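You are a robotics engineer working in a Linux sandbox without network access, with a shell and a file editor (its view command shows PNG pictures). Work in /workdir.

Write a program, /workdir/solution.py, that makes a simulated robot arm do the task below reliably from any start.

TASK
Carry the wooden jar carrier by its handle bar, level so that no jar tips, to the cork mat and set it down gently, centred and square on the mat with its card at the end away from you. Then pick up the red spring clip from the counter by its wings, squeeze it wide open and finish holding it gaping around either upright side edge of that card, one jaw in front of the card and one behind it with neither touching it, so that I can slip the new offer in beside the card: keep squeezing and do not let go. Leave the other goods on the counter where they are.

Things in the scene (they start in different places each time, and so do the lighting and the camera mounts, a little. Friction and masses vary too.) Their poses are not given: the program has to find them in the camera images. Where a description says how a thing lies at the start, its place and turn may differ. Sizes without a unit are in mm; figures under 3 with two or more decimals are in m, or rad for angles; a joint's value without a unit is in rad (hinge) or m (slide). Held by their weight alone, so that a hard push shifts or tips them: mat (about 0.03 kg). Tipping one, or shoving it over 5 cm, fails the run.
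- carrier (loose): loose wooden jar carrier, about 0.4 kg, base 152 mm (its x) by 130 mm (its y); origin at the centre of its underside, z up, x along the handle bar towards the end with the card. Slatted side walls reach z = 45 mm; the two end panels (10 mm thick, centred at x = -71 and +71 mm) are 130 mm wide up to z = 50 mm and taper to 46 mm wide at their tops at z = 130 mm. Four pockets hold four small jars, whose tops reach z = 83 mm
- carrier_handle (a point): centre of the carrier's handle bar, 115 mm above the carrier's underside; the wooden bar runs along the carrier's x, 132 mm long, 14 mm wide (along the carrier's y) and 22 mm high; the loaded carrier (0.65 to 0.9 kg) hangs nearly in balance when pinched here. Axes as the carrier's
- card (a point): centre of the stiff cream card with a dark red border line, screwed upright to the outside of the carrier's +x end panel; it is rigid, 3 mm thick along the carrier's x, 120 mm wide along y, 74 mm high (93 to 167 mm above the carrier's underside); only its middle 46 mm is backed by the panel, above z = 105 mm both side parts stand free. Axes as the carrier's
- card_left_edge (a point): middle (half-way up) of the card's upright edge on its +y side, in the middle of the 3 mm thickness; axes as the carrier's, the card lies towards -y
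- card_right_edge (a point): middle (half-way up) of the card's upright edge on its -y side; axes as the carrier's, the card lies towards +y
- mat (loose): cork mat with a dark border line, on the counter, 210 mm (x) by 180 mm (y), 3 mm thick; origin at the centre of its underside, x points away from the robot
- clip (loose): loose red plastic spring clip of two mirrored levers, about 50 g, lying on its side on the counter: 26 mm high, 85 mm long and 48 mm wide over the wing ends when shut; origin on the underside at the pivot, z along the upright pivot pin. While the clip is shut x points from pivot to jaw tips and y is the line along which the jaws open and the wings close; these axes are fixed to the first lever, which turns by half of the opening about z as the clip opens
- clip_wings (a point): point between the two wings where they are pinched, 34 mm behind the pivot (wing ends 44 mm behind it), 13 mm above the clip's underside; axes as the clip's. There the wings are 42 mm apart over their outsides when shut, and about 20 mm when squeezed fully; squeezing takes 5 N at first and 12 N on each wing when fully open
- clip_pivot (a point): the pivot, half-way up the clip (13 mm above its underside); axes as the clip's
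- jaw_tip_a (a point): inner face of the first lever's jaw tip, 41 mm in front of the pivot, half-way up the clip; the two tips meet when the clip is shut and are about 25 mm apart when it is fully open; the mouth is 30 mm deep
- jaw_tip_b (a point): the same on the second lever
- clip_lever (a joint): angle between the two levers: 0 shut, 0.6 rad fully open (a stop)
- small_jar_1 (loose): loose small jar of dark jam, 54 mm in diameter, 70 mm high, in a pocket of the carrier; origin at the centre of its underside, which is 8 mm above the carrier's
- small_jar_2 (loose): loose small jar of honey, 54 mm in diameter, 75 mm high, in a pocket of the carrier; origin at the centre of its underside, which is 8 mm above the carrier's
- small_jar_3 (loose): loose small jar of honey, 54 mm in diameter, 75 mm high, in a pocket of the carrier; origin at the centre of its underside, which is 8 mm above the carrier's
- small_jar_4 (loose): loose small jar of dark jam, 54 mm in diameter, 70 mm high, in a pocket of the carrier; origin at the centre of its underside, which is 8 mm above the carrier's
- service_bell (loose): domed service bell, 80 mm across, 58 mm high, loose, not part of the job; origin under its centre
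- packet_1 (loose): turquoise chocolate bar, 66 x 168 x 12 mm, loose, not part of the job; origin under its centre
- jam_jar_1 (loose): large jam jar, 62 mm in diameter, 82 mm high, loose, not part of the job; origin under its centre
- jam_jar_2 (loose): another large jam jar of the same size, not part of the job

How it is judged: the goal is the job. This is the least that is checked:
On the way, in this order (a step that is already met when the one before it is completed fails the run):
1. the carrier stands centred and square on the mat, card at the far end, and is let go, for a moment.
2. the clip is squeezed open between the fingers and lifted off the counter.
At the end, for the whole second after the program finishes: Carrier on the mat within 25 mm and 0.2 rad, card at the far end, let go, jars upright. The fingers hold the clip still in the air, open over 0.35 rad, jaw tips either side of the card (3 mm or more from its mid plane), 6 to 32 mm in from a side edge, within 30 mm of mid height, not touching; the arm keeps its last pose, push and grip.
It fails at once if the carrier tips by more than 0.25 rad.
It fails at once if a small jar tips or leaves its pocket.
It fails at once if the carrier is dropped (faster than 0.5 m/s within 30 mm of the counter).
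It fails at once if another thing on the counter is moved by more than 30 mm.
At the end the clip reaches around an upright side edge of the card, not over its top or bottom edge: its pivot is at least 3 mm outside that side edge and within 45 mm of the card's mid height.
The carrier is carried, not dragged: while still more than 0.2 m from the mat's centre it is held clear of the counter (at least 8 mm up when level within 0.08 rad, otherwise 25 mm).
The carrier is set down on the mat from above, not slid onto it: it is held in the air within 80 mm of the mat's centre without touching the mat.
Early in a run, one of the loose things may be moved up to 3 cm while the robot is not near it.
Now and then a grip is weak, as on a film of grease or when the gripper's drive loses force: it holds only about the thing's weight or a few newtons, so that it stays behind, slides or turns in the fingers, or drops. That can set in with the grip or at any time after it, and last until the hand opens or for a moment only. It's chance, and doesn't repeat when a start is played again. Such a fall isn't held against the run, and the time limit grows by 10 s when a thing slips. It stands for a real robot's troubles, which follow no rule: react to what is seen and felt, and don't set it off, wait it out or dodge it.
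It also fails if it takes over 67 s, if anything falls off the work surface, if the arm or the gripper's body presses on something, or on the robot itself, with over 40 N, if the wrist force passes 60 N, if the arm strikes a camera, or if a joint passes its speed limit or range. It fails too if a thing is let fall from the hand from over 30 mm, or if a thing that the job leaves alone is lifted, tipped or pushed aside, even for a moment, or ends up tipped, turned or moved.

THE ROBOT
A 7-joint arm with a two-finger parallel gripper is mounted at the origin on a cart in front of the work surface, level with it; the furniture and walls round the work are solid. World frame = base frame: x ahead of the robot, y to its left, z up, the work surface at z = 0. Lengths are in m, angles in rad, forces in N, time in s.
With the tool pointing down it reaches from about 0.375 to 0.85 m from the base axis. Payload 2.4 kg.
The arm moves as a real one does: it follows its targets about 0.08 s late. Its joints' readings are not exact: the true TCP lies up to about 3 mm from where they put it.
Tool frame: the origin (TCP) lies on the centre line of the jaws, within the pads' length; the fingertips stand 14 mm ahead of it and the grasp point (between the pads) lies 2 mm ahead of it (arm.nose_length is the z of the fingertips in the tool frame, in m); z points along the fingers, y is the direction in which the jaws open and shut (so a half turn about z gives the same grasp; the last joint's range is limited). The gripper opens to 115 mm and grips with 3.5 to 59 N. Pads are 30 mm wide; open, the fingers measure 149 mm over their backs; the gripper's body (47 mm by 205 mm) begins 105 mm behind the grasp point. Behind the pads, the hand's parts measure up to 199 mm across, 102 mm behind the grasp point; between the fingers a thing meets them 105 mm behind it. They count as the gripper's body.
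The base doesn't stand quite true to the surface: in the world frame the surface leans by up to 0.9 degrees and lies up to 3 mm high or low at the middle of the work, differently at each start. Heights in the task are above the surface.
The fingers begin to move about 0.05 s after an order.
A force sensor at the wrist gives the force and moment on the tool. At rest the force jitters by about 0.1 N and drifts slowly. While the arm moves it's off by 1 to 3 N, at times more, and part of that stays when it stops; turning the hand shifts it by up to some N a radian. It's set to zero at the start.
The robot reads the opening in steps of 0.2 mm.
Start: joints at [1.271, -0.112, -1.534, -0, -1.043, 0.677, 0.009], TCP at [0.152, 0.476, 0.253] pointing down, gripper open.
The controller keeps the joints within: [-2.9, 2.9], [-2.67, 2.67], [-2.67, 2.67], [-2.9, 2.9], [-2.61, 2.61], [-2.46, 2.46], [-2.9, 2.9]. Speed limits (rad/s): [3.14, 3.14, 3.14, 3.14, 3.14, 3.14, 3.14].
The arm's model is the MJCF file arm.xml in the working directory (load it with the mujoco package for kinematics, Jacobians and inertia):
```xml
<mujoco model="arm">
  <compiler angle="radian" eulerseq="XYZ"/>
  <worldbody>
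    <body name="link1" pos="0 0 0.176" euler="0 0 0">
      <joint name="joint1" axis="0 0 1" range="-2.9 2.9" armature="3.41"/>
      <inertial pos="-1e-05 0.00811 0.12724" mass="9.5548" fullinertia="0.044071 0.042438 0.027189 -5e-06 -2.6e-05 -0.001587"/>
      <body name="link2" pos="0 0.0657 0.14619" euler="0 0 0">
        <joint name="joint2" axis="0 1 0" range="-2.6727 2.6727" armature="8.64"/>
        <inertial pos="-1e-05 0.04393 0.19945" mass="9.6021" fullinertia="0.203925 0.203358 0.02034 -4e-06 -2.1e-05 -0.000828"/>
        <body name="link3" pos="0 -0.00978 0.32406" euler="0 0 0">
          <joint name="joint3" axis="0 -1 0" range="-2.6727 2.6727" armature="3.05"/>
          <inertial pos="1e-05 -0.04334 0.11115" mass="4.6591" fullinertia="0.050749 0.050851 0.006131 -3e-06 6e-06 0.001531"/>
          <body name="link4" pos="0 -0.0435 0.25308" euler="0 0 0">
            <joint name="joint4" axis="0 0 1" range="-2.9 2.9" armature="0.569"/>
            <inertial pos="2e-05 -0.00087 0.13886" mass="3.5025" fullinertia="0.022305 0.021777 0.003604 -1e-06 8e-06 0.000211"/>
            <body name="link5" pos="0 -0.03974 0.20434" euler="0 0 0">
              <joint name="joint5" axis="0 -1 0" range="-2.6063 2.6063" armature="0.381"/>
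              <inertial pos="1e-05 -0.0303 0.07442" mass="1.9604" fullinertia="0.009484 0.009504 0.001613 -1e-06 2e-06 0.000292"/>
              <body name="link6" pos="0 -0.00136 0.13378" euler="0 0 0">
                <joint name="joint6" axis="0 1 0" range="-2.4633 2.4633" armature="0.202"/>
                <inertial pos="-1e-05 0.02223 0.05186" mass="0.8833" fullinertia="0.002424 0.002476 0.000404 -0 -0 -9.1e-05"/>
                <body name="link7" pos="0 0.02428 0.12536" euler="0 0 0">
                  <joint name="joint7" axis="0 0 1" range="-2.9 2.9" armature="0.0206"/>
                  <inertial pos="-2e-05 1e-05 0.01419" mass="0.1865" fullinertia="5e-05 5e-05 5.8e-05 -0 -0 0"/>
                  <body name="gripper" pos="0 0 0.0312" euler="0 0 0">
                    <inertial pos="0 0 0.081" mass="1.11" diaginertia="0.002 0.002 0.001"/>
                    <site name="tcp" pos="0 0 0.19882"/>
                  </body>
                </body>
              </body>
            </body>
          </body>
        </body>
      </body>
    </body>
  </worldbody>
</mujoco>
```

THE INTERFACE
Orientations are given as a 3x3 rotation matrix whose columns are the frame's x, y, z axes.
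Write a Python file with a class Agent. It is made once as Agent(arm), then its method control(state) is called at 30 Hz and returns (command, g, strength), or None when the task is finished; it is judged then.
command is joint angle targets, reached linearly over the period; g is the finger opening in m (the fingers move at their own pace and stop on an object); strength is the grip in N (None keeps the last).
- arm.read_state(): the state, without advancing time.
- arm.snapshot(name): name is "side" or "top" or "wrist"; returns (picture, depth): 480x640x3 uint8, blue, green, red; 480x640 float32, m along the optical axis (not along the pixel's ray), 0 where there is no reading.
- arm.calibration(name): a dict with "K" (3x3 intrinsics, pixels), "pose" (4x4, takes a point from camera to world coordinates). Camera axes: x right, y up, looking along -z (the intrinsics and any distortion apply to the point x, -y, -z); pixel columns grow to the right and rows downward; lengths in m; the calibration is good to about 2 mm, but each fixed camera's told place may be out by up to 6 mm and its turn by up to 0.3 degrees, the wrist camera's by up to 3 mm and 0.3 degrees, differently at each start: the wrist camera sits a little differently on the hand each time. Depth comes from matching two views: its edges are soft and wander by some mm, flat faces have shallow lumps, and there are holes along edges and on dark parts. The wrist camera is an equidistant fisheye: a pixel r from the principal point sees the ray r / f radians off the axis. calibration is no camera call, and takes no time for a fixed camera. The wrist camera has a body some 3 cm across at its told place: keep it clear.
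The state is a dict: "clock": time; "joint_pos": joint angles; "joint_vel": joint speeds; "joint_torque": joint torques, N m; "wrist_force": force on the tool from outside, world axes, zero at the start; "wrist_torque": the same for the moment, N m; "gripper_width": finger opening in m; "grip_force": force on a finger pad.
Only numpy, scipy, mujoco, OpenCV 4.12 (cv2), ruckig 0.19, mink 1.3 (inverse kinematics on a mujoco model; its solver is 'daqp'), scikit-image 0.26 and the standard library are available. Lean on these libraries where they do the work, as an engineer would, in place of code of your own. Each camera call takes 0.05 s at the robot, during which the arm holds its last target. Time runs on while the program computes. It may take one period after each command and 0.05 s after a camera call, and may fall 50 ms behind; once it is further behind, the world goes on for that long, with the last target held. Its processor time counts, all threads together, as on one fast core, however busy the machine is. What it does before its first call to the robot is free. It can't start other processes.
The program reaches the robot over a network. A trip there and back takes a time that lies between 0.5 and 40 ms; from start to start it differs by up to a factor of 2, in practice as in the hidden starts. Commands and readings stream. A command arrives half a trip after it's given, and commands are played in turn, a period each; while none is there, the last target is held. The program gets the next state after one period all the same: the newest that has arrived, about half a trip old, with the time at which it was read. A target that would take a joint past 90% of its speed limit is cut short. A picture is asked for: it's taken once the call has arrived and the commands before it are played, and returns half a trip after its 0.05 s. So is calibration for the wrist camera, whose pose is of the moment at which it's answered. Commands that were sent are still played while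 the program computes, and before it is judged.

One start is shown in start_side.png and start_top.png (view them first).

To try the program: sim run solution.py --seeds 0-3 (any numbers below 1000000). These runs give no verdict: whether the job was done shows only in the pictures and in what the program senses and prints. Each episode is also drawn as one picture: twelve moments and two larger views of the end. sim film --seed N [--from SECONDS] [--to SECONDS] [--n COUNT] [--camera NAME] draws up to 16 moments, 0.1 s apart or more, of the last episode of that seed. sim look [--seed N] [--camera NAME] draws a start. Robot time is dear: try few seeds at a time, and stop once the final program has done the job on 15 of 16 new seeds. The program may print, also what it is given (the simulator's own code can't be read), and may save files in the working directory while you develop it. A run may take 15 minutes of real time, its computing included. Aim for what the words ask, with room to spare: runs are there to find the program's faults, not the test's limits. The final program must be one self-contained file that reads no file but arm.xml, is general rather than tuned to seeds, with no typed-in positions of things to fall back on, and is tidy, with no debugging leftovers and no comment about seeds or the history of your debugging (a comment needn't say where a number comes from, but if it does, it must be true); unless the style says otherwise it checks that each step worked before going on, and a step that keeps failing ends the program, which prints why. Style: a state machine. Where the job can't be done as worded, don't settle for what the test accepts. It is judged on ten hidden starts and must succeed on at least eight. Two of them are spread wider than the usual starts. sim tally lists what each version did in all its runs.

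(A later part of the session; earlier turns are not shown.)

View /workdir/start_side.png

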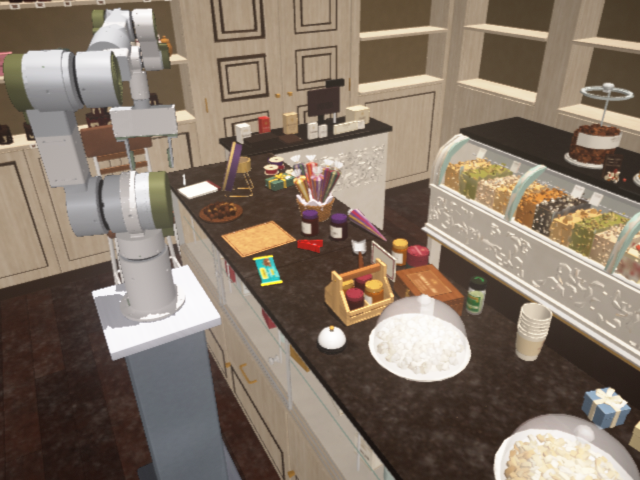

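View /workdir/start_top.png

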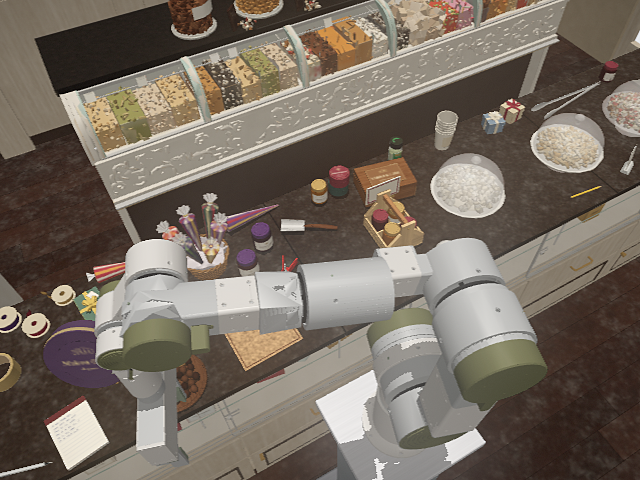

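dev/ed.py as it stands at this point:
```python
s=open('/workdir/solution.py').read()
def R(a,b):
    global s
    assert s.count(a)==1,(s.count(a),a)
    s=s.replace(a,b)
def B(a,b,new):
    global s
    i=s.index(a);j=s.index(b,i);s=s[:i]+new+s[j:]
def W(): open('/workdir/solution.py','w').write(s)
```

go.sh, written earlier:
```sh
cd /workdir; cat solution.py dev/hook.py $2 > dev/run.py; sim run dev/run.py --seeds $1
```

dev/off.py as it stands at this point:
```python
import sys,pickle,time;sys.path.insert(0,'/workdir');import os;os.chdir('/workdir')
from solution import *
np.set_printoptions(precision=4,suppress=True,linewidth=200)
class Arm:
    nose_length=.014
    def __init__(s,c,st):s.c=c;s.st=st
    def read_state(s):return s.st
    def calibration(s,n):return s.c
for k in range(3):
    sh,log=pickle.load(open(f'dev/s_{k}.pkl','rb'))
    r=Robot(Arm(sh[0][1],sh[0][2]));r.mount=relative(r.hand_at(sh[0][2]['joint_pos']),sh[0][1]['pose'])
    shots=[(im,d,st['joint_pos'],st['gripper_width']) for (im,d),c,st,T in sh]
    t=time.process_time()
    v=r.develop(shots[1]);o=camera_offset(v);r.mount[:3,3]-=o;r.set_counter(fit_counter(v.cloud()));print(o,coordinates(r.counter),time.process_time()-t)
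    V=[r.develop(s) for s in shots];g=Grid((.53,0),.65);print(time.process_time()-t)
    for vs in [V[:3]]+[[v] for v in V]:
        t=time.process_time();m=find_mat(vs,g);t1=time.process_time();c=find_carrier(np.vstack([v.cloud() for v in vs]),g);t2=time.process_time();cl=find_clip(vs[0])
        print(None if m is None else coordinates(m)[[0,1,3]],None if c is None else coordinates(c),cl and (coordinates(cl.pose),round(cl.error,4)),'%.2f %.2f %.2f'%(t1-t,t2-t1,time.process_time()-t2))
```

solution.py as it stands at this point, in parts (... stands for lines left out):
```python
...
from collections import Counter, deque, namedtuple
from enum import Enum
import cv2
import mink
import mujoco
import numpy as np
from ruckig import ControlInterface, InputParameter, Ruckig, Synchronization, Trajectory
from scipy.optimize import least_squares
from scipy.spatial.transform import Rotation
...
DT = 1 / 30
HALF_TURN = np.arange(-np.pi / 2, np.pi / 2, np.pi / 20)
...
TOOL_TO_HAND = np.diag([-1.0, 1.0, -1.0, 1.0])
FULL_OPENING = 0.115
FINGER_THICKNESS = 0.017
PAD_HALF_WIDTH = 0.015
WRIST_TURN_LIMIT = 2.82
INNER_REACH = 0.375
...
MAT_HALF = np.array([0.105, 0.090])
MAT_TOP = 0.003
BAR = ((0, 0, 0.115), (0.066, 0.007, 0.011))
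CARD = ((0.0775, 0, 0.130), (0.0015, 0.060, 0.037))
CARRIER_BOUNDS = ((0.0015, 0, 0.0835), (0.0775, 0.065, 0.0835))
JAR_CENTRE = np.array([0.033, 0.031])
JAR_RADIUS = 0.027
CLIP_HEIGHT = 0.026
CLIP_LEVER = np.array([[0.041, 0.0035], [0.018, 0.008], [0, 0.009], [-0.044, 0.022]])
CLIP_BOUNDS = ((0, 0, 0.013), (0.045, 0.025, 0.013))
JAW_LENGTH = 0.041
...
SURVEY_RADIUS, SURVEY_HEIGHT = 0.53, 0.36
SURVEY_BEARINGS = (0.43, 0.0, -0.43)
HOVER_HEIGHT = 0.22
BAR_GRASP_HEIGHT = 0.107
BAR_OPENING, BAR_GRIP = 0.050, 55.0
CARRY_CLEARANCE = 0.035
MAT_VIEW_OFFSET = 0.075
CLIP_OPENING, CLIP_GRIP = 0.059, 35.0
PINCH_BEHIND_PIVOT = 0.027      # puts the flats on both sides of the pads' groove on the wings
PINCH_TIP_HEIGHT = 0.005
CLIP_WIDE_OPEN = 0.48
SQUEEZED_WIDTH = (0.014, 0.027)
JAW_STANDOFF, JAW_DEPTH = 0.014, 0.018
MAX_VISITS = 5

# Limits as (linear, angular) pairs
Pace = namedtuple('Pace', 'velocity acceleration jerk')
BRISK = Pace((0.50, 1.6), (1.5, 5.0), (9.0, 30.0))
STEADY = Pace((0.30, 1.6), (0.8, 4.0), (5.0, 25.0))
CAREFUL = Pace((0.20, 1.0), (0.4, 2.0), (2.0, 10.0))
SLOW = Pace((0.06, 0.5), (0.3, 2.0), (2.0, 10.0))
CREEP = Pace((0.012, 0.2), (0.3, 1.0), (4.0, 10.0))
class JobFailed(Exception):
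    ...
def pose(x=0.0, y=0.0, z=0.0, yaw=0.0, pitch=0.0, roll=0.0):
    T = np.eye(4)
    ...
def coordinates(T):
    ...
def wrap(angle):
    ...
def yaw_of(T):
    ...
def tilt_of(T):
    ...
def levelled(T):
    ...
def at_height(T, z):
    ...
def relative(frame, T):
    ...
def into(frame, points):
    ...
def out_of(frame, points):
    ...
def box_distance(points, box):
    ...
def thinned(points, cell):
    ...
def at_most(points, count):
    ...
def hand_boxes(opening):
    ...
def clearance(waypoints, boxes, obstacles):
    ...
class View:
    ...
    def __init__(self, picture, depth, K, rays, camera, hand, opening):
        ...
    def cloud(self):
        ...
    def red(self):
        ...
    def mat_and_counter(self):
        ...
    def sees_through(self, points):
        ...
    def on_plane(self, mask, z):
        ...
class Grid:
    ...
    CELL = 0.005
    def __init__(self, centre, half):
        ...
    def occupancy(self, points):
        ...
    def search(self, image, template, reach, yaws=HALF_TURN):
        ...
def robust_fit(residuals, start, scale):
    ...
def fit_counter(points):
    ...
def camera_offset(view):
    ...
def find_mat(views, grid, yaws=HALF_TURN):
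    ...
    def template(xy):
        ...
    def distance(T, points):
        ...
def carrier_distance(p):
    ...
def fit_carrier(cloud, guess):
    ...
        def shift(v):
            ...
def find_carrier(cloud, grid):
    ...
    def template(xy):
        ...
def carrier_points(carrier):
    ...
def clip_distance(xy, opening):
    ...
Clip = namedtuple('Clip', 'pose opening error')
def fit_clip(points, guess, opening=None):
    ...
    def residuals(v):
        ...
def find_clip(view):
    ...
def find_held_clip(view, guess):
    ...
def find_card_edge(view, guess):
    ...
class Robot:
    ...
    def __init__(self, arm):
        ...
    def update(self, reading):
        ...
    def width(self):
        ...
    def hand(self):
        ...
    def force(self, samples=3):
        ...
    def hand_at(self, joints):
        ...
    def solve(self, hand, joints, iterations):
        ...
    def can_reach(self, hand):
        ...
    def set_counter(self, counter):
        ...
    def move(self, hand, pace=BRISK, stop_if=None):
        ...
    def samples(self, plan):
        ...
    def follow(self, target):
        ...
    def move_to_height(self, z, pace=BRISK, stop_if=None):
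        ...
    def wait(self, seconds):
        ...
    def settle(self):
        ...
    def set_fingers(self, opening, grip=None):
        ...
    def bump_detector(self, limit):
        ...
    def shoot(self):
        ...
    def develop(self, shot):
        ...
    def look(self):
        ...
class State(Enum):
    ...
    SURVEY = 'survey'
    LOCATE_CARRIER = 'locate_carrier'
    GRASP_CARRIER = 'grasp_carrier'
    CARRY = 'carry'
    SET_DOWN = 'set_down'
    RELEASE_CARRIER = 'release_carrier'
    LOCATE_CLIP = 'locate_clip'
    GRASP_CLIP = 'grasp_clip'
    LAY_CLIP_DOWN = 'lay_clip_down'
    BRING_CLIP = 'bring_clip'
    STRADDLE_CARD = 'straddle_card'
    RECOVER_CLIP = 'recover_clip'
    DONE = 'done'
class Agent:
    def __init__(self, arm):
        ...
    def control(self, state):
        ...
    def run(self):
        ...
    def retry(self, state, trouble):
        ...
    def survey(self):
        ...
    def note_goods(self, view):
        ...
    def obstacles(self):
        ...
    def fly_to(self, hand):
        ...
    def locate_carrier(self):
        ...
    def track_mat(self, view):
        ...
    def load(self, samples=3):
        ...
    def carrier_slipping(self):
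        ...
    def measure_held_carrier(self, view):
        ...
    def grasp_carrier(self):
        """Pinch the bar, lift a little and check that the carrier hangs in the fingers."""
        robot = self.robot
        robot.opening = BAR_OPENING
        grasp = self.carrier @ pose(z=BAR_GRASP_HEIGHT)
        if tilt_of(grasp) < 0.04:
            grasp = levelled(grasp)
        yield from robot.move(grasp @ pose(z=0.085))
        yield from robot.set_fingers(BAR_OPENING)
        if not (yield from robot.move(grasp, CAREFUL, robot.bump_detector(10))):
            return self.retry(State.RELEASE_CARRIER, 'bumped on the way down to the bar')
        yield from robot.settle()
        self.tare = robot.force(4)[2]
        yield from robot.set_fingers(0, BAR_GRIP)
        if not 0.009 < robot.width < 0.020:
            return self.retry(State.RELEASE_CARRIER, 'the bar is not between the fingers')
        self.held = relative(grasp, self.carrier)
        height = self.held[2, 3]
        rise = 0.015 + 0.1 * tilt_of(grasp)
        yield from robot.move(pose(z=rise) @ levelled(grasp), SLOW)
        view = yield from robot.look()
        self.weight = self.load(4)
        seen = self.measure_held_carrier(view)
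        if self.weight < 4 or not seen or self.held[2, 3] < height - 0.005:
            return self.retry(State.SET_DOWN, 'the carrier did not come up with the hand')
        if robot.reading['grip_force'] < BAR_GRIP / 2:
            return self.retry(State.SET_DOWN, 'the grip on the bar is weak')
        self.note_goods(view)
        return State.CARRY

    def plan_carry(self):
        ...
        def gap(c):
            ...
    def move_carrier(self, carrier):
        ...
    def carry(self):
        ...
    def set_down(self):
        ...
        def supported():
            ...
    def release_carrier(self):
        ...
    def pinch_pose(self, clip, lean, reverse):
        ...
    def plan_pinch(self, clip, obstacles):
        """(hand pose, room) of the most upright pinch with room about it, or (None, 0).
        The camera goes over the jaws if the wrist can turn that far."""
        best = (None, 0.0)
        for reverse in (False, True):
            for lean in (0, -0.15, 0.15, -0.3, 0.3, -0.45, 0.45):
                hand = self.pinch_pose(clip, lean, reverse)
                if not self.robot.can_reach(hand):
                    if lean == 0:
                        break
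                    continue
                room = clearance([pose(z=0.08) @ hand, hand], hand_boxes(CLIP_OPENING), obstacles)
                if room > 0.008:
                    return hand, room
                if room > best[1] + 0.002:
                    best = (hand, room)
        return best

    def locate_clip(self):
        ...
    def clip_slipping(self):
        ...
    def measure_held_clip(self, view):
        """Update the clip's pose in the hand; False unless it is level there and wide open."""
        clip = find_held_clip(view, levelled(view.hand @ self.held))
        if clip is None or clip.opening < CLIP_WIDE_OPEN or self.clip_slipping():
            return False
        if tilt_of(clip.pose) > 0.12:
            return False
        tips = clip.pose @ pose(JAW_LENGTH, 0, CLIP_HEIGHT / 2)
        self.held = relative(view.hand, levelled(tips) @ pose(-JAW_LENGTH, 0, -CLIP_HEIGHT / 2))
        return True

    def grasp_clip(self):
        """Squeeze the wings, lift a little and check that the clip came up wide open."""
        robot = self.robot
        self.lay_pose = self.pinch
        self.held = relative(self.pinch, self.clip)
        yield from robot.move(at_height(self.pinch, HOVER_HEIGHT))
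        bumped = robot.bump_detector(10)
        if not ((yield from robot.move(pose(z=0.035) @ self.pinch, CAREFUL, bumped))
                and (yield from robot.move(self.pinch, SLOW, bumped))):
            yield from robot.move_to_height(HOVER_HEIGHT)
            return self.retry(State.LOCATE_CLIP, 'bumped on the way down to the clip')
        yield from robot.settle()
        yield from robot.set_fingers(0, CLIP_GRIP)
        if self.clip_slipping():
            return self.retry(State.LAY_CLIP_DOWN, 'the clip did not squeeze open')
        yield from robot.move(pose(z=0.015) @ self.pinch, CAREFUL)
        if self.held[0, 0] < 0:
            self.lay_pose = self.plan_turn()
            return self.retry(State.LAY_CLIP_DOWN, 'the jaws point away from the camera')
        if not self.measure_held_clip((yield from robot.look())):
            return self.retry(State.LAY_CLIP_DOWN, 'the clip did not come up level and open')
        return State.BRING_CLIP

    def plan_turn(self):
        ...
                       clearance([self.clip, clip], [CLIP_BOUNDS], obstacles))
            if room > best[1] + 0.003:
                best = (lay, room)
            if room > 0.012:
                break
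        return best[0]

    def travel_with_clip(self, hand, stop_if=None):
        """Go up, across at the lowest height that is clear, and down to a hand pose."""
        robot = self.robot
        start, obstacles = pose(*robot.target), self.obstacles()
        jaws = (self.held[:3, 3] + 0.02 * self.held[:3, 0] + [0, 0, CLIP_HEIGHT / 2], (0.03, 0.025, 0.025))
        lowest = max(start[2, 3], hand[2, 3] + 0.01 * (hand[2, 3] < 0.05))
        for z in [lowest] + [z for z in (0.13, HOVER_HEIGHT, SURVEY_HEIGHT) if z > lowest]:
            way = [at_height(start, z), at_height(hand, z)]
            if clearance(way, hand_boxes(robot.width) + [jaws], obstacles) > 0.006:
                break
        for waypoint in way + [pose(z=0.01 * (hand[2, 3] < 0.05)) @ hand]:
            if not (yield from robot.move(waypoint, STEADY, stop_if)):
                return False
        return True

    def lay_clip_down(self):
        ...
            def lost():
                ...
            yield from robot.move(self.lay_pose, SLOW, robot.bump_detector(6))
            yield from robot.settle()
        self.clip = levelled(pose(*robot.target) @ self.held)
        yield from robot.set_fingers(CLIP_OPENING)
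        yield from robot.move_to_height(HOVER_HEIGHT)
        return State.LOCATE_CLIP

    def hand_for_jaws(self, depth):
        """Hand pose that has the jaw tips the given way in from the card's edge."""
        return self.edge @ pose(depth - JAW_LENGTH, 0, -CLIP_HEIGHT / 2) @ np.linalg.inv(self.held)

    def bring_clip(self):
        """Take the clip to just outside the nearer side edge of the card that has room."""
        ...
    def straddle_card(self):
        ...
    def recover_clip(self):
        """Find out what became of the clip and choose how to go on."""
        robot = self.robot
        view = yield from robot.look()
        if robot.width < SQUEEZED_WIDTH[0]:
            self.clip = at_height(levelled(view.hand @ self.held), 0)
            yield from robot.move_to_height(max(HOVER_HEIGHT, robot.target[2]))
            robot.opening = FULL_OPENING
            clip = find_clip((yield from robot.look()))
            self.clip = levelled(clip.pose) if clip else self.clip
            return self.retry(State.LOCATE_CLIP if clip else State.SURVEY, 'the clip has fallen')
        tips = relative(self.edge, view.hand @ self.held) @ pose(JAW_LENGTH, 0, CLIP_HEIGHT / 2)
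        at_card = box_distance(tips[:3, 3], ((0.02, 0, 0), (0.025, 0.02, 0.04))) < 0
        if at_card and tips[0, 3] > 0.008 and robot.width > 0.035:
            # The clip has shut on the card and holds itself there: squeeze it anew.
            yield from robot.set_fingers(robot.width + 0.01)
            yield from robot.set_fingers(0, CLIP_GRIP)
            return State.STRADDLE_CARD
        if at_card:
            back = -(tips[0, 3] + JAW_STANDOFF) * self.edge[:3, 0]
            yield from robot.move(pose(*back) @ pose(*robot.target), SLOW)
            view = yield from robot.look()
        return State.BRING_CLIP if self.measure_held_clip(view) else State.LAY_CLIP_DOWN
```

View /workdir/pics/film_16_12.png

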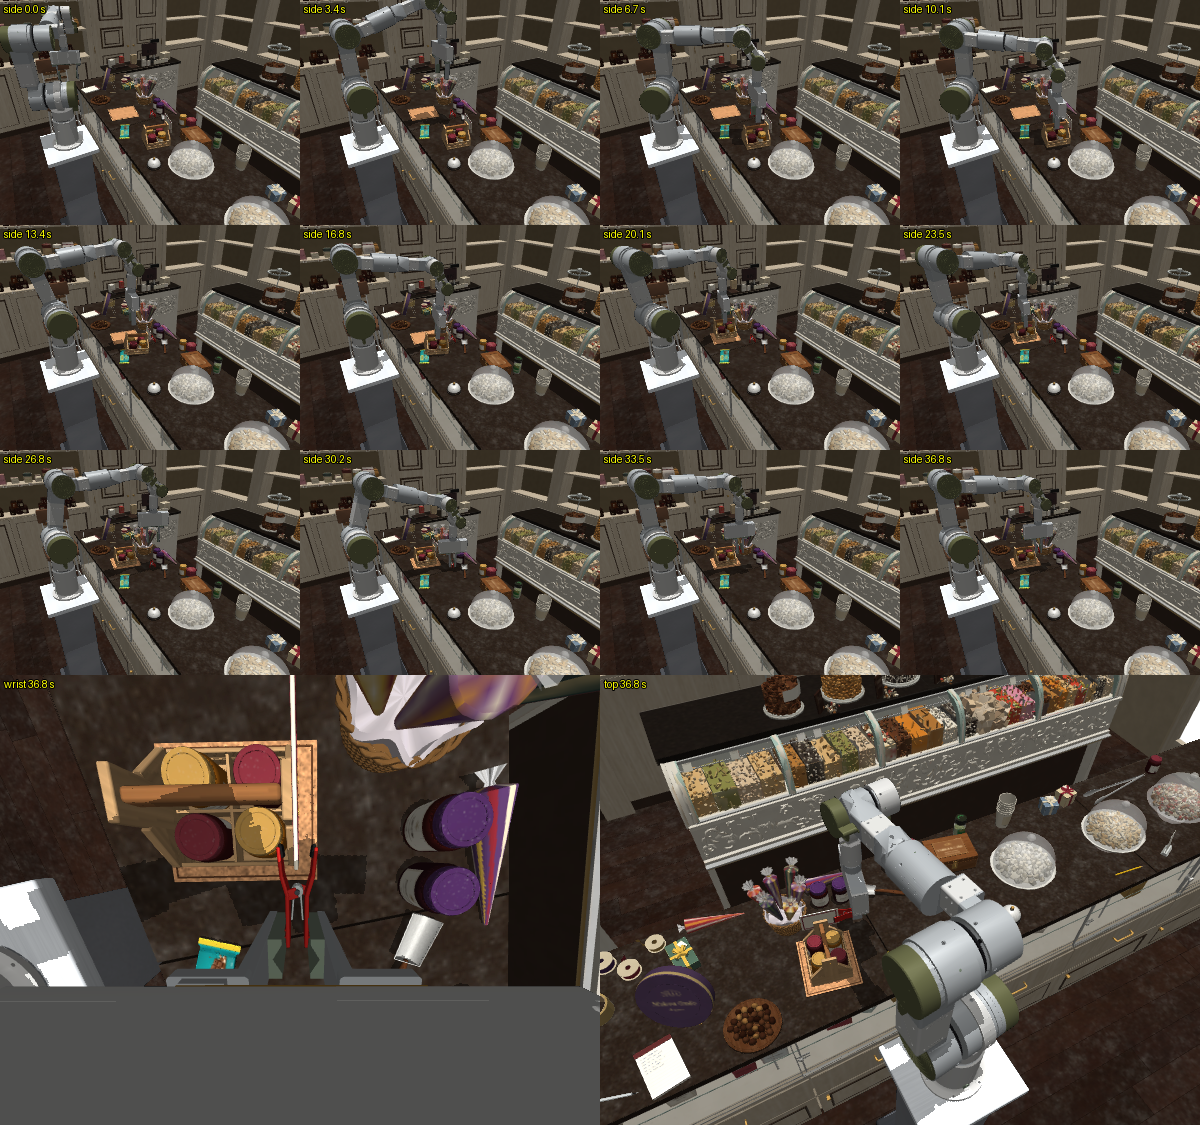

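```bash
cd /workdir; cat > dev/e3.py <<'E'
from ed import *
R("robot.move(pose(z=rise) @ levelled(grasp), SLOW)","robot.move(pose(z=rise) @ grasp, SLOW)")
B("    def travel_with_clip","    def hand_for_jaws",'''    def travel_with_clip(self, hand, stop_if):
        """Go up, across at the lowest height that is clear, and down to a hand pose."""
        robot = self.robot
        start, obstacles = pose(*robot.target), self.obstacles()
        jaws = (out_of(self.held, np.array([0.016, 0, CLIP_HEIGHT / 2])), (0.026, 0.022, 0.016))
        lowest = max(start[2, 3], hand[2, 3])
        for z in [lowest] + [z for z in (0.14, HOVER_HEIGHT, SURVEY_HEIGHT) if z > lowest]:
            way = [at_height(start, z), at_height(hand, z)]
            if clearance(way, hand_boxes(robot.width) + [jaws], obstacles) > 0.007:
                break
        for waypoint in way + [hand]:
            if not (yield from robot.move(waypoint, STEADY, stop_if)):
                return False
        return True

    def clip_lost(self):
        return self.robot.width < SQUEEZED_WIDTH[0]

    def lay_clip_down(self):
        """Put the clip on the counter and let go, so that it can be taken afresh."""
        robot = self.robot
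        if robot.target[2] > self.lay_pose[2, 3] + 0.005:
            above = pose(z=CLIP_LIFT) @ self.lay_pose
            if not (yield from self.travel_with_clip(above, self.clip_lost)):
                return State.RECOVER_CLIP
            yield from robot.move(self.lay_pose, SLOW, robot.bump_detector(6))
            yield from robot.settle()
        self.clip = levelled(pose(*robot.target) @ self.held)
        yield from robot.set_fingers(CLIP_OPENING)
        yield from robot.move_to_height(HOVER_HEIGHT, STEADY)
        return State.LOCATE_CLIP

''')
R("robot.move(pose(z=0.015) @ self.pinch, CAREFUL)","robot.move(pose(z=CLIP_LIFT) @ self.pinch, CAREFUL)")
R("CLIP_WIDE_OPEN =","CLIP_LIFT = 0.015\nCLIP_WIDE_OPEN =")
R("        if robot.width < SQUEEZED_WIDTH[0]:\n            self.clip =","        if self.clip_lost():\n            self.clip =")
R("JAW_STANDOFF, JAW_DEPTH = 0.014","JAW_STANDOFF, JAW_DEPTH = 0.017")
W()
E
cd dev; python e3.py; cd ..
cat > dev/inj.sh <<'E'
cd /workdir; (echo "MODE=$2"; cat dev/inj.py) > dev/i.py; bash dev/go.sh $1 dev/i.py > dev/o_$1.txt; head -2 dev/o_$1.txt; cat dev/o_$1.txt | cut -c1-170 | sed -n '/INJECT/,$p'
E
bash dev/inj.sh 13 "('STRADDLE_CARD',1.3,0,3.5,99)";bash dev/inj.sh 14 "('STRADDLE_CARD',0.6,0.06,20,.5)"; bash dev/inj.sh 15 "('BRING_CLIP',1.8,0.06,20,.5)"
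```

```text
seed 13: ran (31.63 s, 0.82 s of it while the program computed)
  peaks (forces smoothed over 0.04 s; joint_speed as a share of its limit): {'wrist_N': 9.99, 'joint_speed': 0.69}
       INJECT 27.45
    27.6 s: the clip slipped or touched the card; going to RECOVER_CLIP
    27.6 RECOVER_CLIP [ 0.5317  0.0492  0.1406  1.2976 -0.0003 -0.0006] w 0.0437 F [ 0.3238 -0.9827 -0.3456] wt 7.8
    28.8 STRADDLE_CARD [ 0.5317  0.0492  0.1406  1.2976 -0.0003 -0.0006] w 0.0191 F [-0.0465 -0.225  -0.8604] wt 7.8
          find_held_clip (array([0.5403, 0.0787, 0.1179, 1.2909, 0.0459, 0.    ]), np.float64(0.623), np.float64(0.0017)) 31ms
          find_card_edge [0.5489 0.1089 0.1351 1.3176 0.     0.    ] 60ms
          find_held_clip (array([0.5425, 0.0858, 0.1241, 1.3216, 0.0458, 0.    ]), np.float64(0.624), np.float64(0.0016)) 27ms
          find_card_edge [0.5488 0.1089 0.1351 1.3176 0.     0.    ] 43ms
    Job done: the carrier is on the mat and the clip gapes around the card.
    saved dev/rec/12_722.pkl t 30.3333 w 0.01908
seed 13 drawn, picture: /workdir/pics/film_17_13.png
1 run
seed 14: ran (39.21 s, 0.77 s of it while the program computed)
  peaks (forces smoothed over 0.04 s; joint_speed as a share of its limit): {'wrist_N': 10.42, 'joint_speed': 0.71}
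       INJECT 27.0
    27.3 s: the clip slipped or touched the card; going to RECOVER_CLIP
    27.3 RECOVER_CLIP [ 0.5412  0.0178  0.1403  1.6647 -0.001   0.0007] w 0.0410 F [-0.0437 -0.4928 -0.9602] wt 8.3
          find_held_clip None 1ms
    27.5 LAY_CLIP_DOWN [ 0.5412  0.0178  0.1403  1.6647 -0.001   0.0007] w 0.0595 F [ 0.201  -0.1485 -0.5411] wt 8.3
    28.3 RECOVER_CLIP [ 0.5045 -0.0859  0.1403  1.6956 -0.0005  0.0004] w 0.0005 F [ 0.0243 -1.514  -0.4796] wt 8.3
          find_clip (array([ 0.5396,  0.0312,  0.0019,  1.6922, -0.0051, -0.    ]), 0.0, np.float64(0.0017)) 36ms
    29.6 s: the clip has fallen; going to LOCATE_CLIP
    29.6 LOCATE_CLIP [ 0.5045 -0.0859  0.22    1.6956 -0.0005  0.0004] w 0.0199 F [-0.0412 -0.2378 -0.0729] wt 8.3
          find_clip (array([ 0.5415,  0.0315,  0.0023,  1.6964, -0.0304,  0.    ]), 0.0, np.float64(0.0015)) 43ms
          pinch [0.5449 0.0047 0.0213 1.6964 0.     0.    ] 0.013273743695282867
    30.5 GRASP_CLIP [0.5428 0.0044 0.22   1.6922 0.     0.    ] w 0.0590 F [-0.2673 -0.1939 -0.3232] wt 8.3
          find_held_clip (array([ 0.5407,  0.0377,  0.0185,  1.6984, -0.0393,  0.    ]), np.float64(0.636), np.float64(0.0017)) 24ms
    34.8 BRING_CLIP [ 0.5449  0.0047  0.0363  1.6964 -0.     -0.    ] w 0.0191 F [-0.1961 -0.1965 -1.0802] wt 8.3
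    36.1 STRADDLE_CARD [0.5438 0.0131 0.1379 1.6747 0.0003 0.0002] w 0.0191 F [-0.0394  0.436  -0.8627] wt 8.3
          find_held_clip (array([ 0.5413,  0.046 ,  0.1213,  1.6789, -0.036 ,  0.    ]), np.float64(0.607), np.float64(0.0017)) 29ms
          find_card_edge [0.5333 0.1017 0.1349 1.6767 0.     0.    ] 47ms
          find_held_clip (array([ 0.536 ,  0.0798,  0.1205,  1.6901, -0.0411,  0.    ]), np.float64(0.601), np.float64(0.0016)) 24ms
          find_card_edge [0.5331 0.103  0.1349 1.6767 0.     0.    ] 39ms
    Job done: the carrier is on the mat and the clip gapes around the card.
    saved dev/rec/13_749.pkl t 37.8583 w 0.01908
seed 14 drawn, picture: /workdir/pics/film_18_14.png
1 run
seed 15: ran (39.38 s, 0.63 s of it while the program computed)
  peaks (forces smoothed over 0.04 s; joint_speed as a share of its limit): {'wrist_N': 9.23, 'joint_speed': 0.49}
       INJECT 26.7083
    27.3 s: the grip on the clip gave way; going to RECOVER_CLIP
    27.3 RECOVER_CLIP [ 0.4991 -0.1624  0.1395 -0.3632  0.0001  0.0001] w 0.0599 F [ 0.0409 -0.3481  0.0068] wt 7.2
          find_held_clip None 4ms
    27.6 LAY_CLIP_DOWN [ 0.4991 -0.1624  0.1395 -0.3632  0.0001  0.0001] w 0.0281 F [ 0.0483 -0.5182 -0.2527] wt 7.2
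    27.9 RECOVER_CLIP [ 0.4992 -0.1622  0.1395 -0.3276  0.0001  0.0001] w 0.0005 F [ 0.025  -0.6001 -0.1626] wt 7.2
          find_clip (array([ 0.5029, -0.1691,  0.0003, -0.3372,  0.0031,  0.    ]), 0.0, np.float64(0.0014)) 38ms
    29.0 s: the clip has fallen; going to LOCATE_CLIP
    29.0 LOCATE_CLIP [ 0.4992 -0.1622  0.22   -0.3276  0.0001  0.0001] w 0.0199 F [ 0.14   -0.6801 -0.1215] wt 7.2
          find_clip (array([ 0.5041, -0.1698,  0.0011, -0.3466,  0.0113,  0.    ]), 0.0, np.float64(0.0014)) 35ms
          pinch [ 0.4788 -0.1606  0.0201 -0.3466  0.      0.    ] 0.02432187674494978
    29.7 GRASP_CLIP [ 0.4774 -0.1602  0.22   -0.3372  0.     -0.    ] w 0.0590 F [-0.0811 -0.5283 -0.4003] wt 7.2
          find_held_clip (array([ 0.5091, -0.172 ,  0.0161, -0.3238, -0.0067,  0.    ]), np.float64(0.608), np.float64(0.0017)) 24ms
    34.0 BRING_CLIP [ 0.4788 -0.1606  0.0351 -0.3466 -0.     -0.    ] w 0.0191 F [-0.117  -0.6764 -0.9501] wt 7.2
    36.3 STRADDLE_CARD [ 0.4835 -0.1979  0.1395 -1.6741  0.0002  0.0003] w 0.0191 F [-0.5347 -0.9952 -0.3905] wt 7.2
          find_held_clip (array([ 0.4789, -0.2298,  0.1212, -1.6416, -0.0044,  0.    ]), np.float64(0.597), np.float64(0.0018)) 24ms
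          find_card_edge [ 0.4747 -0.2867  0.1341 -1.6515  0.      0.    ] 45ms
          find_held_clip (array([ 0.4767, -0.2635,  0.1208, -1.6672,  0.0004,  0.    ]), np.float64(0.602), np.float64(0.0017)) 16ms
          find_card_edge [ 0.4745 -0.2876  0.1341 -1.6515  0.      0.    ] 39ms
    Job done: the carrier is on the mat and the clip gapes around the card.
    saved dev/rec/14_778.pkl t 38.075 w 0.01908
seed 15 drawn, picture: /workdir/pics/film_19_15.png
1 run
```

```bash
cd /workdir; cat > dev/e4.py <<'E'
from ed import *
R('''        """Update the clip's pose in the hand; False unless it is level there and wide open."""''','''        """Update the clip's pose in the hand; False unless it sits as pinched and is wide open."""''')
R("        if tilt_of(clip.pose) > 0.12:\n","""        slide = relative(view.hand, clip.pose)[:3, 3] - relative(self.pinch, self.clip)[:3, 3]
        if tilt_of(clip.pose) > 0.12 or np.linalg.norm(slide) > 0.008:
""")
R("            for lean in (0, -0.15, 0.15, -0.3, 0.3, -0.45, 0.45):","            for lean in PINCH_LEANS:")
R("CLIP_LIFT =","PINCH_LEANS = (0, -0.15, 0.15, -0.3, 0.3, -0.45, 0.45)\nCLIP_LIFT =")
W()
E
cd dev; python e4.py; cd ..
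cat > dev/off2.py <<'E'
exec(open('/workdir/dev/off.py').read().split('for k in range(3)')[0])
sh,log=pickle.load(open(f'dev/s_0.pkl','rb'));a=Agent(Arm(sh[0][1],sh[0][2]));a.carrier=pose(.48,-.25,.003);ob=a.obstacles()
for d in(.125,.145,.165):
  for dx in(0,.08):
    o=[]
    for yaw in np.arange(-3,3.1,.5):
        h,r=a.plan_pinch(pose(.48+dx,-.25+d,0,yaw),ob)
        o.append('  --  ' if h is None else '%+.2f%s'%(coordinates(h)[4],'R' if abs(wrap(yaw_of(h)-yaw))>1 else ' ' if r>.008 else '!'))
    print(d,dx,*o)
E
python dev/off2.py
echo "PINCH_LEANS=(0.45,)" > dev/l.py; bash dev/go.sh 5 dev/l.py | sed -n '1,2p;/LOCATE_CLIP/,$p' | cut -c1-170
echo "PINCH_LEANS=(-0.45,)" > dev/l.py; bash dev/go.sh 7 dev/l.py | sed -n '1,2p;/LOCATE_CLIP/,$p' | cut -c1-170
bash dev/inj.sh 16 "('CARRY',0.9,0,3.5,99)"
```

```text
0.125 0 +0.15  -0.30  +0.00  +0.00  +0.00  +0.00  +0.00    --   +0.45! +0.00  +0.30!   --   +0.00R
0.125 0.08 +0.00  +0.00  +0.00  +0.00  +0.00  +0.00  -0.30    --   +0.15  +0.00  +0.30! +0.15! +0.30R
0.145 0 +0.00  +0.00  +0.00  +0.00  +0.00  +0.00  +0.00  +0.00  +0.00  +0.00  +0.00  +0.00  +0.00R
0.145 0.08 +0.00R +0.00  +0.00  +0.00  +0.00  +0.00  -0.15  +0.15  +0.00  +0.00  +0.00  +0.15  +0.30R
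0.165 0 +0.00R +0.00  +0.00  +0.00  +0.00  +0.00  +0.00  +0.00  +0.00  +0.00  +0.00  +0.00  +0.00R
0.165 0.08 +0.00R +0.00  +0.00  +0.00  +0.00  +0.00  -0.15  +0.15  +0.00  +0.00  +0.00  +0.00  +0.30R
seed 5: stopped at 67.00 s: out of time (67.0 s, 0.79 s of it while the program computed)
  peaks (forces smoothed over 0.04 s; joint_speed as a share of its limit): {'wrist_N': 9.73, 'joint_speed': 0.44}
    18.6 LOCATE_CLIP [ 0.4923  0.244   0.22   -0.2306  0.      0.    ] w 0.1145 F [ 0.6584 -0.6096 -0.8305] wt 7.5
          find_clip (array([0.5639, 0.0511, 0.0011, 0.0381, 0.0091, 0.    ]), 0.0, np.float64(0.0014)) 43ms
          pinch [0.5423 0.0503 0.0252 0.0381 0.45   0.    ] 0.0061824413069141715
    19.9 GRASP_CLIP [0.5357 0.0494 0.22   0.0436 0.     0.    ] w 0.0590 F [ 0.566  -0.3894 -0.195 ] wt 7.5
          find_held_clip (array([ 0.5714,  0.0513,  0.0154,  0.0319, -0.0107, -0.    ]), np.float64(0.644), np.float64(0.0017)) 24ms
    24.8 s: the clip did not come up level and open; going to LAY_CLIP_DOWN
    24.8 LAY_CLIP_DOWN [ 0.5423  0.0503  0.0402  0.0381  0.45   -0.    ] w 0.0191 F [ 0.6632 -0.3827 -1.4402] wt 7.5
    29.2 LOCATE_CLIP [0.5423 0.0503 0.22   0.0381 0.45   0.    ] w 0.0590 F [ 0.7265 -0.2313 -0.2096] wt 7.5
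          find_clip (array([0.5638, 0.0509, 0.0006, 0.0423, 0.0159, 0.    ]), 0.0, np.float64(0.0014)) 63ms
          pinch [0.5422 0.05   0.0247 0.0423 0.45   0.    ] 0.0062827803683739025
    30.4 GRASP_CLIP [0.537  0.0501 0.22   0.0381 0.     0.    ] w 0.0590 F [ 0.2478 -0.2464 -0.5513] wt 7.5
          find_held_clip (array([ 0.5716,  0.0511,  0.0154,  0.0417, -0.0135,  0.    ]), np.float64(0.644), np.float64(0.0016)) 32ms
    35.4 s: the clip did not come up level and open; going to LAY_CLIP_DOWN
    35.4 LAY_CLIP_DOWN [0.5422 0.05   0.0397 0.0423 0.45   0.    ] w 0.0191 F [ 0.7575 -0.4923 -1.2822] wt 7.5
    39.8 LOCATE_CLIP [0.5422 0.05   0.22   0.0423 0.45   0.    ] w 0.0590 F [ 0.522  -0.1335 -0.2072] wt 7.5
          find_clip (array([0.5635, 0.0508, 0.0006, 0.0467, 0.0212, 0.    ]), 0.0, np.float64(0.0015)) 39ms
          pinch [0.5419 0.0498 0.0247 0.0467 0.45   0.    ] 0.00633530800434029
    41.0 GRASP_CLIP [0.5368 0.0498 0.22   0.0423 0.     0.    ] w 0.0590 F [ 0.2306 -0.501  -0.2901] wt 7.5
          find_held_clip (array([ 0.5719,  0.051 ,  0.0153,  0.0475, -0.0172,  0.    ]), np.float64(0.647), np.float64(0.0016)) 31ms
    45.9 s: the clip did not come up level and open; going to LAY_CLIP_DOWN
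    45.9 LAY_CLIP_DOWN [0.5419 0.0498 0.0397 0.0467 0.45   0.    ] w 0.0191 F [ 0.6994 -0.4035 -1.2542] wt 7.5
    50.3 LOCATE_CLIP [0.5419 0.0498 0.22   0.0467 0.45   0.    ] w 0.0590 F [ 0.6259 -0.1435 -0.2067] wt 7.5
          find_clip (array([0.5641, 0.0504, 0.0008, 0.0531, 0.0244, 0.    ]), 0.0, np.float64(0.0014)) 32ms
          pinch [0.5425 0.0492 0.025  0.0531 0.45   0.    ] 0.006619718913091821
    51.5 GRASP_CLIP [0.5365 0.0495 0.22   0.0467 0.     0.    ] w 0.0590 F [ 0.1631 -0.2006 -0.7302] wt 7.5
          find_held_clip (array([ 0.5717,  0.0504,  0.0154,  0.0572, -0.0125, -0.    ]), np.float64(0.64), np.float64(0.0017)) 23ms
    56.4 s: the clip did not come up level and open; going to LAY_CLIP_DOWN
    56.4 LAY_CLIP_DOWN [0.5425 0.0492 0.04   0.0531 0.45   0.    ] w 0.0191 F [ 0.5922 -0.5022 -1.2957] wt 7.5
    60.8 LOCATE_CLIP [0.5425 0.0492 0.22   0.0531 0.45   0.    ] w 0.0590 F [ 0.6925 -0.3554 -0.1407] wt 7.5
          find_clip (array([0.5636, 0.0499, 0.0007, 0.0503, 0.0277, 0.    ]), 0.0, np.float64(0.0014)) 31ms
          pinch [0.542  0.0488 0.0248 0.0503 0.45   0.    ] 0.007134746424766053
    62.0 GRASP_CLIP [0.5371 0.0489 0.22   0.0531 0.     0.    ] w 0.0590 F [ 0.2744 -0.3596 -0.5531] wt 7.5
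          find_held_clip (array([ 0.5724,  0.0501,  0.0153,  0.0565, -0.0207,  0.    ]), np.float64(0.666), np.float64(0.0017)) 31ms
    66.9 s: the clip did not come up level and open; going to LAY_CLIP_DOWN
    66.9 LAY_CLIP_DOWN [0.542  0.0488 0.0398 0.0503 0.45   0.    ] w 0.0191 F [ 0.5779 -0.3184 -1.3802] wt 7.5
seed 5 drawn, picture: /workdir/pics/film_20_5.png
1 run
seed 7: ran (62.57 s, 0.92 s of it while the program computed)
  peaks (forces smoothed over 0.04 s; joint_speed as a share of its limit): {'wrist_N': 9.06, 'joint_speed': 0.36}
    18.1 LOCATE_CLIP [0.4287 0.2354 0.22   0.165  0.     0.    ] w 0.1145 F [-0.1919 -0.6644 -0.4877] wt 7.0
          find_clip (array([ 0.5661,  0.0548,  0.0019, -0.4328,  0.0062,  0.    ]), 0.0, np.float64(0.0015)) 35ms
          pinch [ 0.5368  0.0684  0.026  -0.4328 -0.45    0.    ] 0.012172099825745242
    19.3 GRASP_CLIP [ 0.5174  0.0589  0.22   -0.4429  0.      0.    ] w 0.0590 F [-0.1466 -0.6363 -0.2505] wt 7.0
          find_held_clip (array([ 0.576 ,  0.0509,  0.0189, -0.4185,  0.0002, -0.    ]), np.float64(0.657), np.float64(0.0017)) 15ms
    24.2 s: the clip did not come up level and open; going to LAY_CLIP_DOWN
    24.2 LAY_CLIP_DOWN [ 0.5368  0.0684  0.041  -0.4328 -0.45    0.    ] w 0.0189 F [-0.7326 -0.8031 -1.0419] wt 7.0
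    26.8 LOCATE_CLIP [ 0.5368  0.0684  0.22   -0.4328 -0.45    0.    ] w 0.0590 F [-0.5232 -0.5004  0.3239] wt 7.0
          find_clip (array([ 0.5659,  0.0552,  0.0021, -0.4253,  0.0089,  0.    ]), 0.0, np.float64(0.0015)) 43ms
          pinch [ 0.5364  0.0686  0.0262 -0.4253 -0.45   -0.    ] 0.012578307687683546
    27.9 GRASP_CLIP [ 0.5416  0.0661  0.22   -0.4328  0.     -0.    ] w 0.0590 F [-0.2444 -0.9824 -0.3812] wt 7.0
          find_held_clip (array([ 0.576 ,  0.0511,  0.0188, -0.4174,  0.0053,  0.    ]), np.float64(0.658), np.float64(0.0017)) 22ms
    32.8 s: the clip did not come up level and open; going to LAY_CLIP_DOWN
    32.8 LAY_CLIP_DOWN [ 0.5364  0.0686  0.0412 -0.4253 -0.45   -0.    ] w 0.0189 F [-0.696  -0.65   -0.8123] wt 7.0
    35.4 LOCATE_CLIP [ 0.5364  0.0686  0.22   -0.4253 -0.45   -0.    ] w 0.0590 F [-0.3087 -0.7832  0.3194] wt 7.0
          find_clip (array([ 0.5652,  0.0548,  0.0016, -0.4221,  0.0176,  0.    ]), 0.0, np.float64(0.0015)) 47ms
          pinch [ 0.5357  0.068   0.0258 -0.4221 -0.45   -0.    ] 0.013477499472598882
    36.6 GRASP_CLIP [ 0.5413  0.0663  0.22   -0.4253  0.     -0.    ] w 0.0590 F [-0.2272 -0.754  -0.0135] wt 7.0
          find_held_clip (array([ 0.574 ,  0.0515,  0.0188, -0.4093, -0.0023,  0.    ]), np.float64(0.661), np.float64(0.0017)) 19ms
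    41.5 s: the clip did not come up level and open; going to LAY_CLIP_DOWN
    41.5 LAY_CLIP_DOWN [ 0.5357  0.068   0.0408 -0.4221 -0.45   -0.    ] w 0.0189 F [-0.6893 -0.7749 -0.8366] wt 7.0
    44.1 LOCATE_CLIP [ 0.5357  0.068   0.22   -0.4221 -0.45    0.    ] w 0.0590 F [-0.4111 -0.7591  0.2563] wt 7.0
          find_clip (array([ 0.566 ,  0.0546,  0.0021, -0.4116, -0.0013,  0.    ]), 0.0, np.float64(0.0015)) 44ms
          pinch [ 0.5363  0.0675  0.0262 -0.4116 -0.45   -0.    ] 0.014192229948719826
    45.2 GRASP_CLIP [ 0.5406  0.0658  0.22   -0.4221 -0.      0.    ] w 0.0590 F [-0.21   -0.9382 -0.6188] wt 7.0
          find_held_clip (array([ 0.5738,  0.0517,  0.0188, -0.4039,  0.0023,  0.    ]), np.float64(0.654), np.float64(0.0017)) 27ms
    50.1 s: the clip did not come up level and open; going to LAY_CLIP_DOWN
    50.1 LAY_CLIP_DOWN [ 0.5363  0.0675  0.0412 -0.4116 -0.45   -0.    ] w 0.0189 F [-0.6508 -0.8041 -0.9423] wt 7.0
    52.7 LOCATE_CLIP [ 0.5363  0.0675  0.22   -0.4116 -0.45   -0.    ] w 0.0590 F [-0.4216 -0.6428  0.1901] wt 7.0
          find_clip (array([ 0.5656,  0.0546,  0.0022, -0.4117,  0.0068,  0.    ]), 0.0, np.float64(0.0015)) 35ms
          pinch [ 0.5359  0.0676  0.0263 -0.4117 -0.45   -0.    ] 0.014288308202172778
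    53.8 GRASP_CLIP [ 0.5412  0.0654  0.22   -0.4116  0.     -0.    ] w 0.0590 F [-0.2203 -1.1444 -0.6039] wt 7.0
          find_held_clip (array([ 0.5772,  0.0501,  0.0189, -0.4033,  0.0075,  0.    ]), np.float64(0.666), np.float64(0.0019)) 32ms
    58.6 s: the clip did not come up level and open; going to LAY_CLIP_DOWN
    58.6 LAY_CLIP_DOWN [ 0.5359  0.0676  0.0413 -0.4117 -0.45   -0.    ] w 0.0189 F [-0.5032 -0.8192 -0.9767] wt 7.0
    Job abandoned: LOCATE_CLIP keeps failing: the clip did not come up level and open
    saved dev/rec/15_853.pkl t 61.2667 w 0.05898899999999999
seed 7 drawn, picture: /workdir/pics/film_21_7.png
1 run
seed 16: ran (48.78 s, 0.89 s of it while the program computed)
  peaks (forces smoothed over 0.04 s; joint_speed as a share of its limit): {'wrist_N': 10.51, 'joint_speed': 0.51}
       INJECT 10.6167
    11.2 s: the carrier slipped out; going to RELEASE_CARRIER
    11.2 RELEASE_CARRIER [ 0.4535 -0.2224  0.169  -0.0804  0.0004 -0.    ] w 0.0005 F [-0.9027  0.1765 -0.6224] wt 8.3
    12.5 LOCATE_CARRIER [ 0.4535 -0.2224  0.22   -0.0804  0.0004 -0.    ] w 0.0499 F [-0.758  -0.0004  1.431 ] wt 8.3
          fit_carrier (array([ 0.4507, -0.2654,  0.0016, -0.1063, -0.0012, -0.004 ]), np.float64(0.98)) 35ms
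    13.2 GRASP_CARRIER [ 0.4288 -0.2193  0.22   -0.0783 -0.      0.    ] w 0.1145 F [-0.898   0.2602 -0.776 ] wt 8.3
          fit_carrier (array([ 0.4495, -0.2653,  0.0153, -0.1111, -0.0009, -0.0007]), np.float64(0.99)) 59ms
    16.8 CARRY [ 0.4506 -0.265   0.1236 -0.1063  0.     -0.    ] w 0.0137 F [-1.0077  0.2561 -8.8537] wt 8.3
          way [array([ 0.4496, -0.2641,  0.062 ]), array([0.4636, 0.1143, 0.062 ])] 103ms
          fit_carrier (array([ 0.4623,  0.1115,  0.0623,  0.1645,  0.0009, -0.0048]), np.float64(0.98)) 59ms
          find_mat [0.4518 0.2181 0.003  0.1762 0.     0.    ] 23ms
    21.1 SET_DOWN [ 0.4533  0.2184  0.1454  0.1762  0.0026 -0.    ] w 0.0137 F [ -2.0321  -0.3286 -10.425 ] wt 8.3
          fit_carrier (array([ 0.4534,  0.2176,  0.0374,  0.1689,  0.    , -0.0002]), np.float64(0.98)) 59ms
    23.0 RELEASE_CARRIER [ 0.4533  0.2184  0.1109  0.1762  0.0026 -0.    ] w 0.0137 F [-3.4828 -1.1613  5.8497] wt 8.3
    24.3 LOCATE_CARRIER [0.4533 0.2184 0.22   0.1762 0.0026 0.    ] w 0.0499 F [-0.2361  0.3506  1.6586] wt 8.3
          fit_carrier (array([ 0.4538,  0.2196,  0.0055,  0.1813, -0.0038,  0.0008]), np.float64(0.99)) 35ms
          find_mat [0.4525 0.218  0.003  0.1746 0.     0.    ] 23ms
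    25.0 LOCATE_CLIP [0.4288 0.2144 0.22   0.1769 0.     0.    ] w 0.1145 F [-0.8599  0.031  -0.5744] wt 8.3
          find_clip (array([0.5214, 0.0383, 0.0015, 3.0655, 0.0012, 0.    ]), 0.0, np.float64(0.0016)) 27ms
          pinch [ 0.5483  0.0363  0.0205 -0.0761  0.      0.    ] 0.03453701745160097
    26.2 GRASP_CLIP [ 0.4948  0.04    0.22   -0.0797  0.      0.    ] w 0.0590 F [-0.6133  0.2764 -0.2595] wt 8.3
    30.7 s: the jaws point away from the camera; going to LAY_CLIP_DOWN
    30.7 LAY_CLIP_DOWN [ 0.5483  0.0363  0.0355 -0.0761  0.      0.    ] w 0.0191 F [-0.5755 -0.1217 -0.0407] wt 8.3
    34.4 LOCATE_CLIP [0.5416 0.0562 0.22   0.7239 0.     0.    ] w 0.0590 F [-0.4165  0.0213  0.178 ] wt 8.3
          find_clip (array([ 0.5228,  0.0393,  0.0015, -2.4252,  0.0377,  0.    ]), 0.0, np.float64(0.0014)) 32ms
          pinch [ 0.5432  0.0571  0.0205 -2.4252  0.      0.    ] 0.02817143954643506
    37.1 GRASP_CLIP [ 0.5416  0.0562  0.22   -2.4176  0.     -0.    ] w 0.0590 F [-0.1496  0.9759 -0.4172] wt 8.3
          find_held_clip (array([ 0.5167,  0.0349,  0.0173, -2.4194,  0.0019, -0.    ]), np.float64(0.641), np.float64(0.0016)) 19ms
    41.5 BRING_CLIP [ 0.5432  0.0571  0.0355 -2.4252 -0.     -0.    ] w 0.0191 F [-0.2913  0.9062 -0.9657] wt 8.3
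    45.6 STRADDLE_CARD [ 0.5561  0.0834  0.1409  1.746  -0.0001  0.    ] w 0.0191 F [-0.2735 -0.1395 -0.6442] wt 8.3
          find_held_clip (array([0.5505, 0.1163, 0.1232, 1.7659, 0.0062, 0.    ]), np.float64(0.612), np.float64(0.0017)) 28ms
          find_card_edge [0.5395 0.1736 0.1358 1.7521 0.     0.    ] 55ms
          find_held_clip (array([0.5433, 0.1511, 0.1233, 1.7486, 0.0028, 0.    ]), np.float64(0.612), np.float64(0.0016)) 23ms
          find_card_edge [0.5391 0.1745 0.1358 1.7521 0.     0.    ] 35ms
    Job done: the carrier is on the mat and the clip gapes around the card.
    saved dev/rec/16_877.pkl t 47.4667 w 0.01908
seed 16 drawn, picture: /workdir/pics/film_22_16.png
1 run
```

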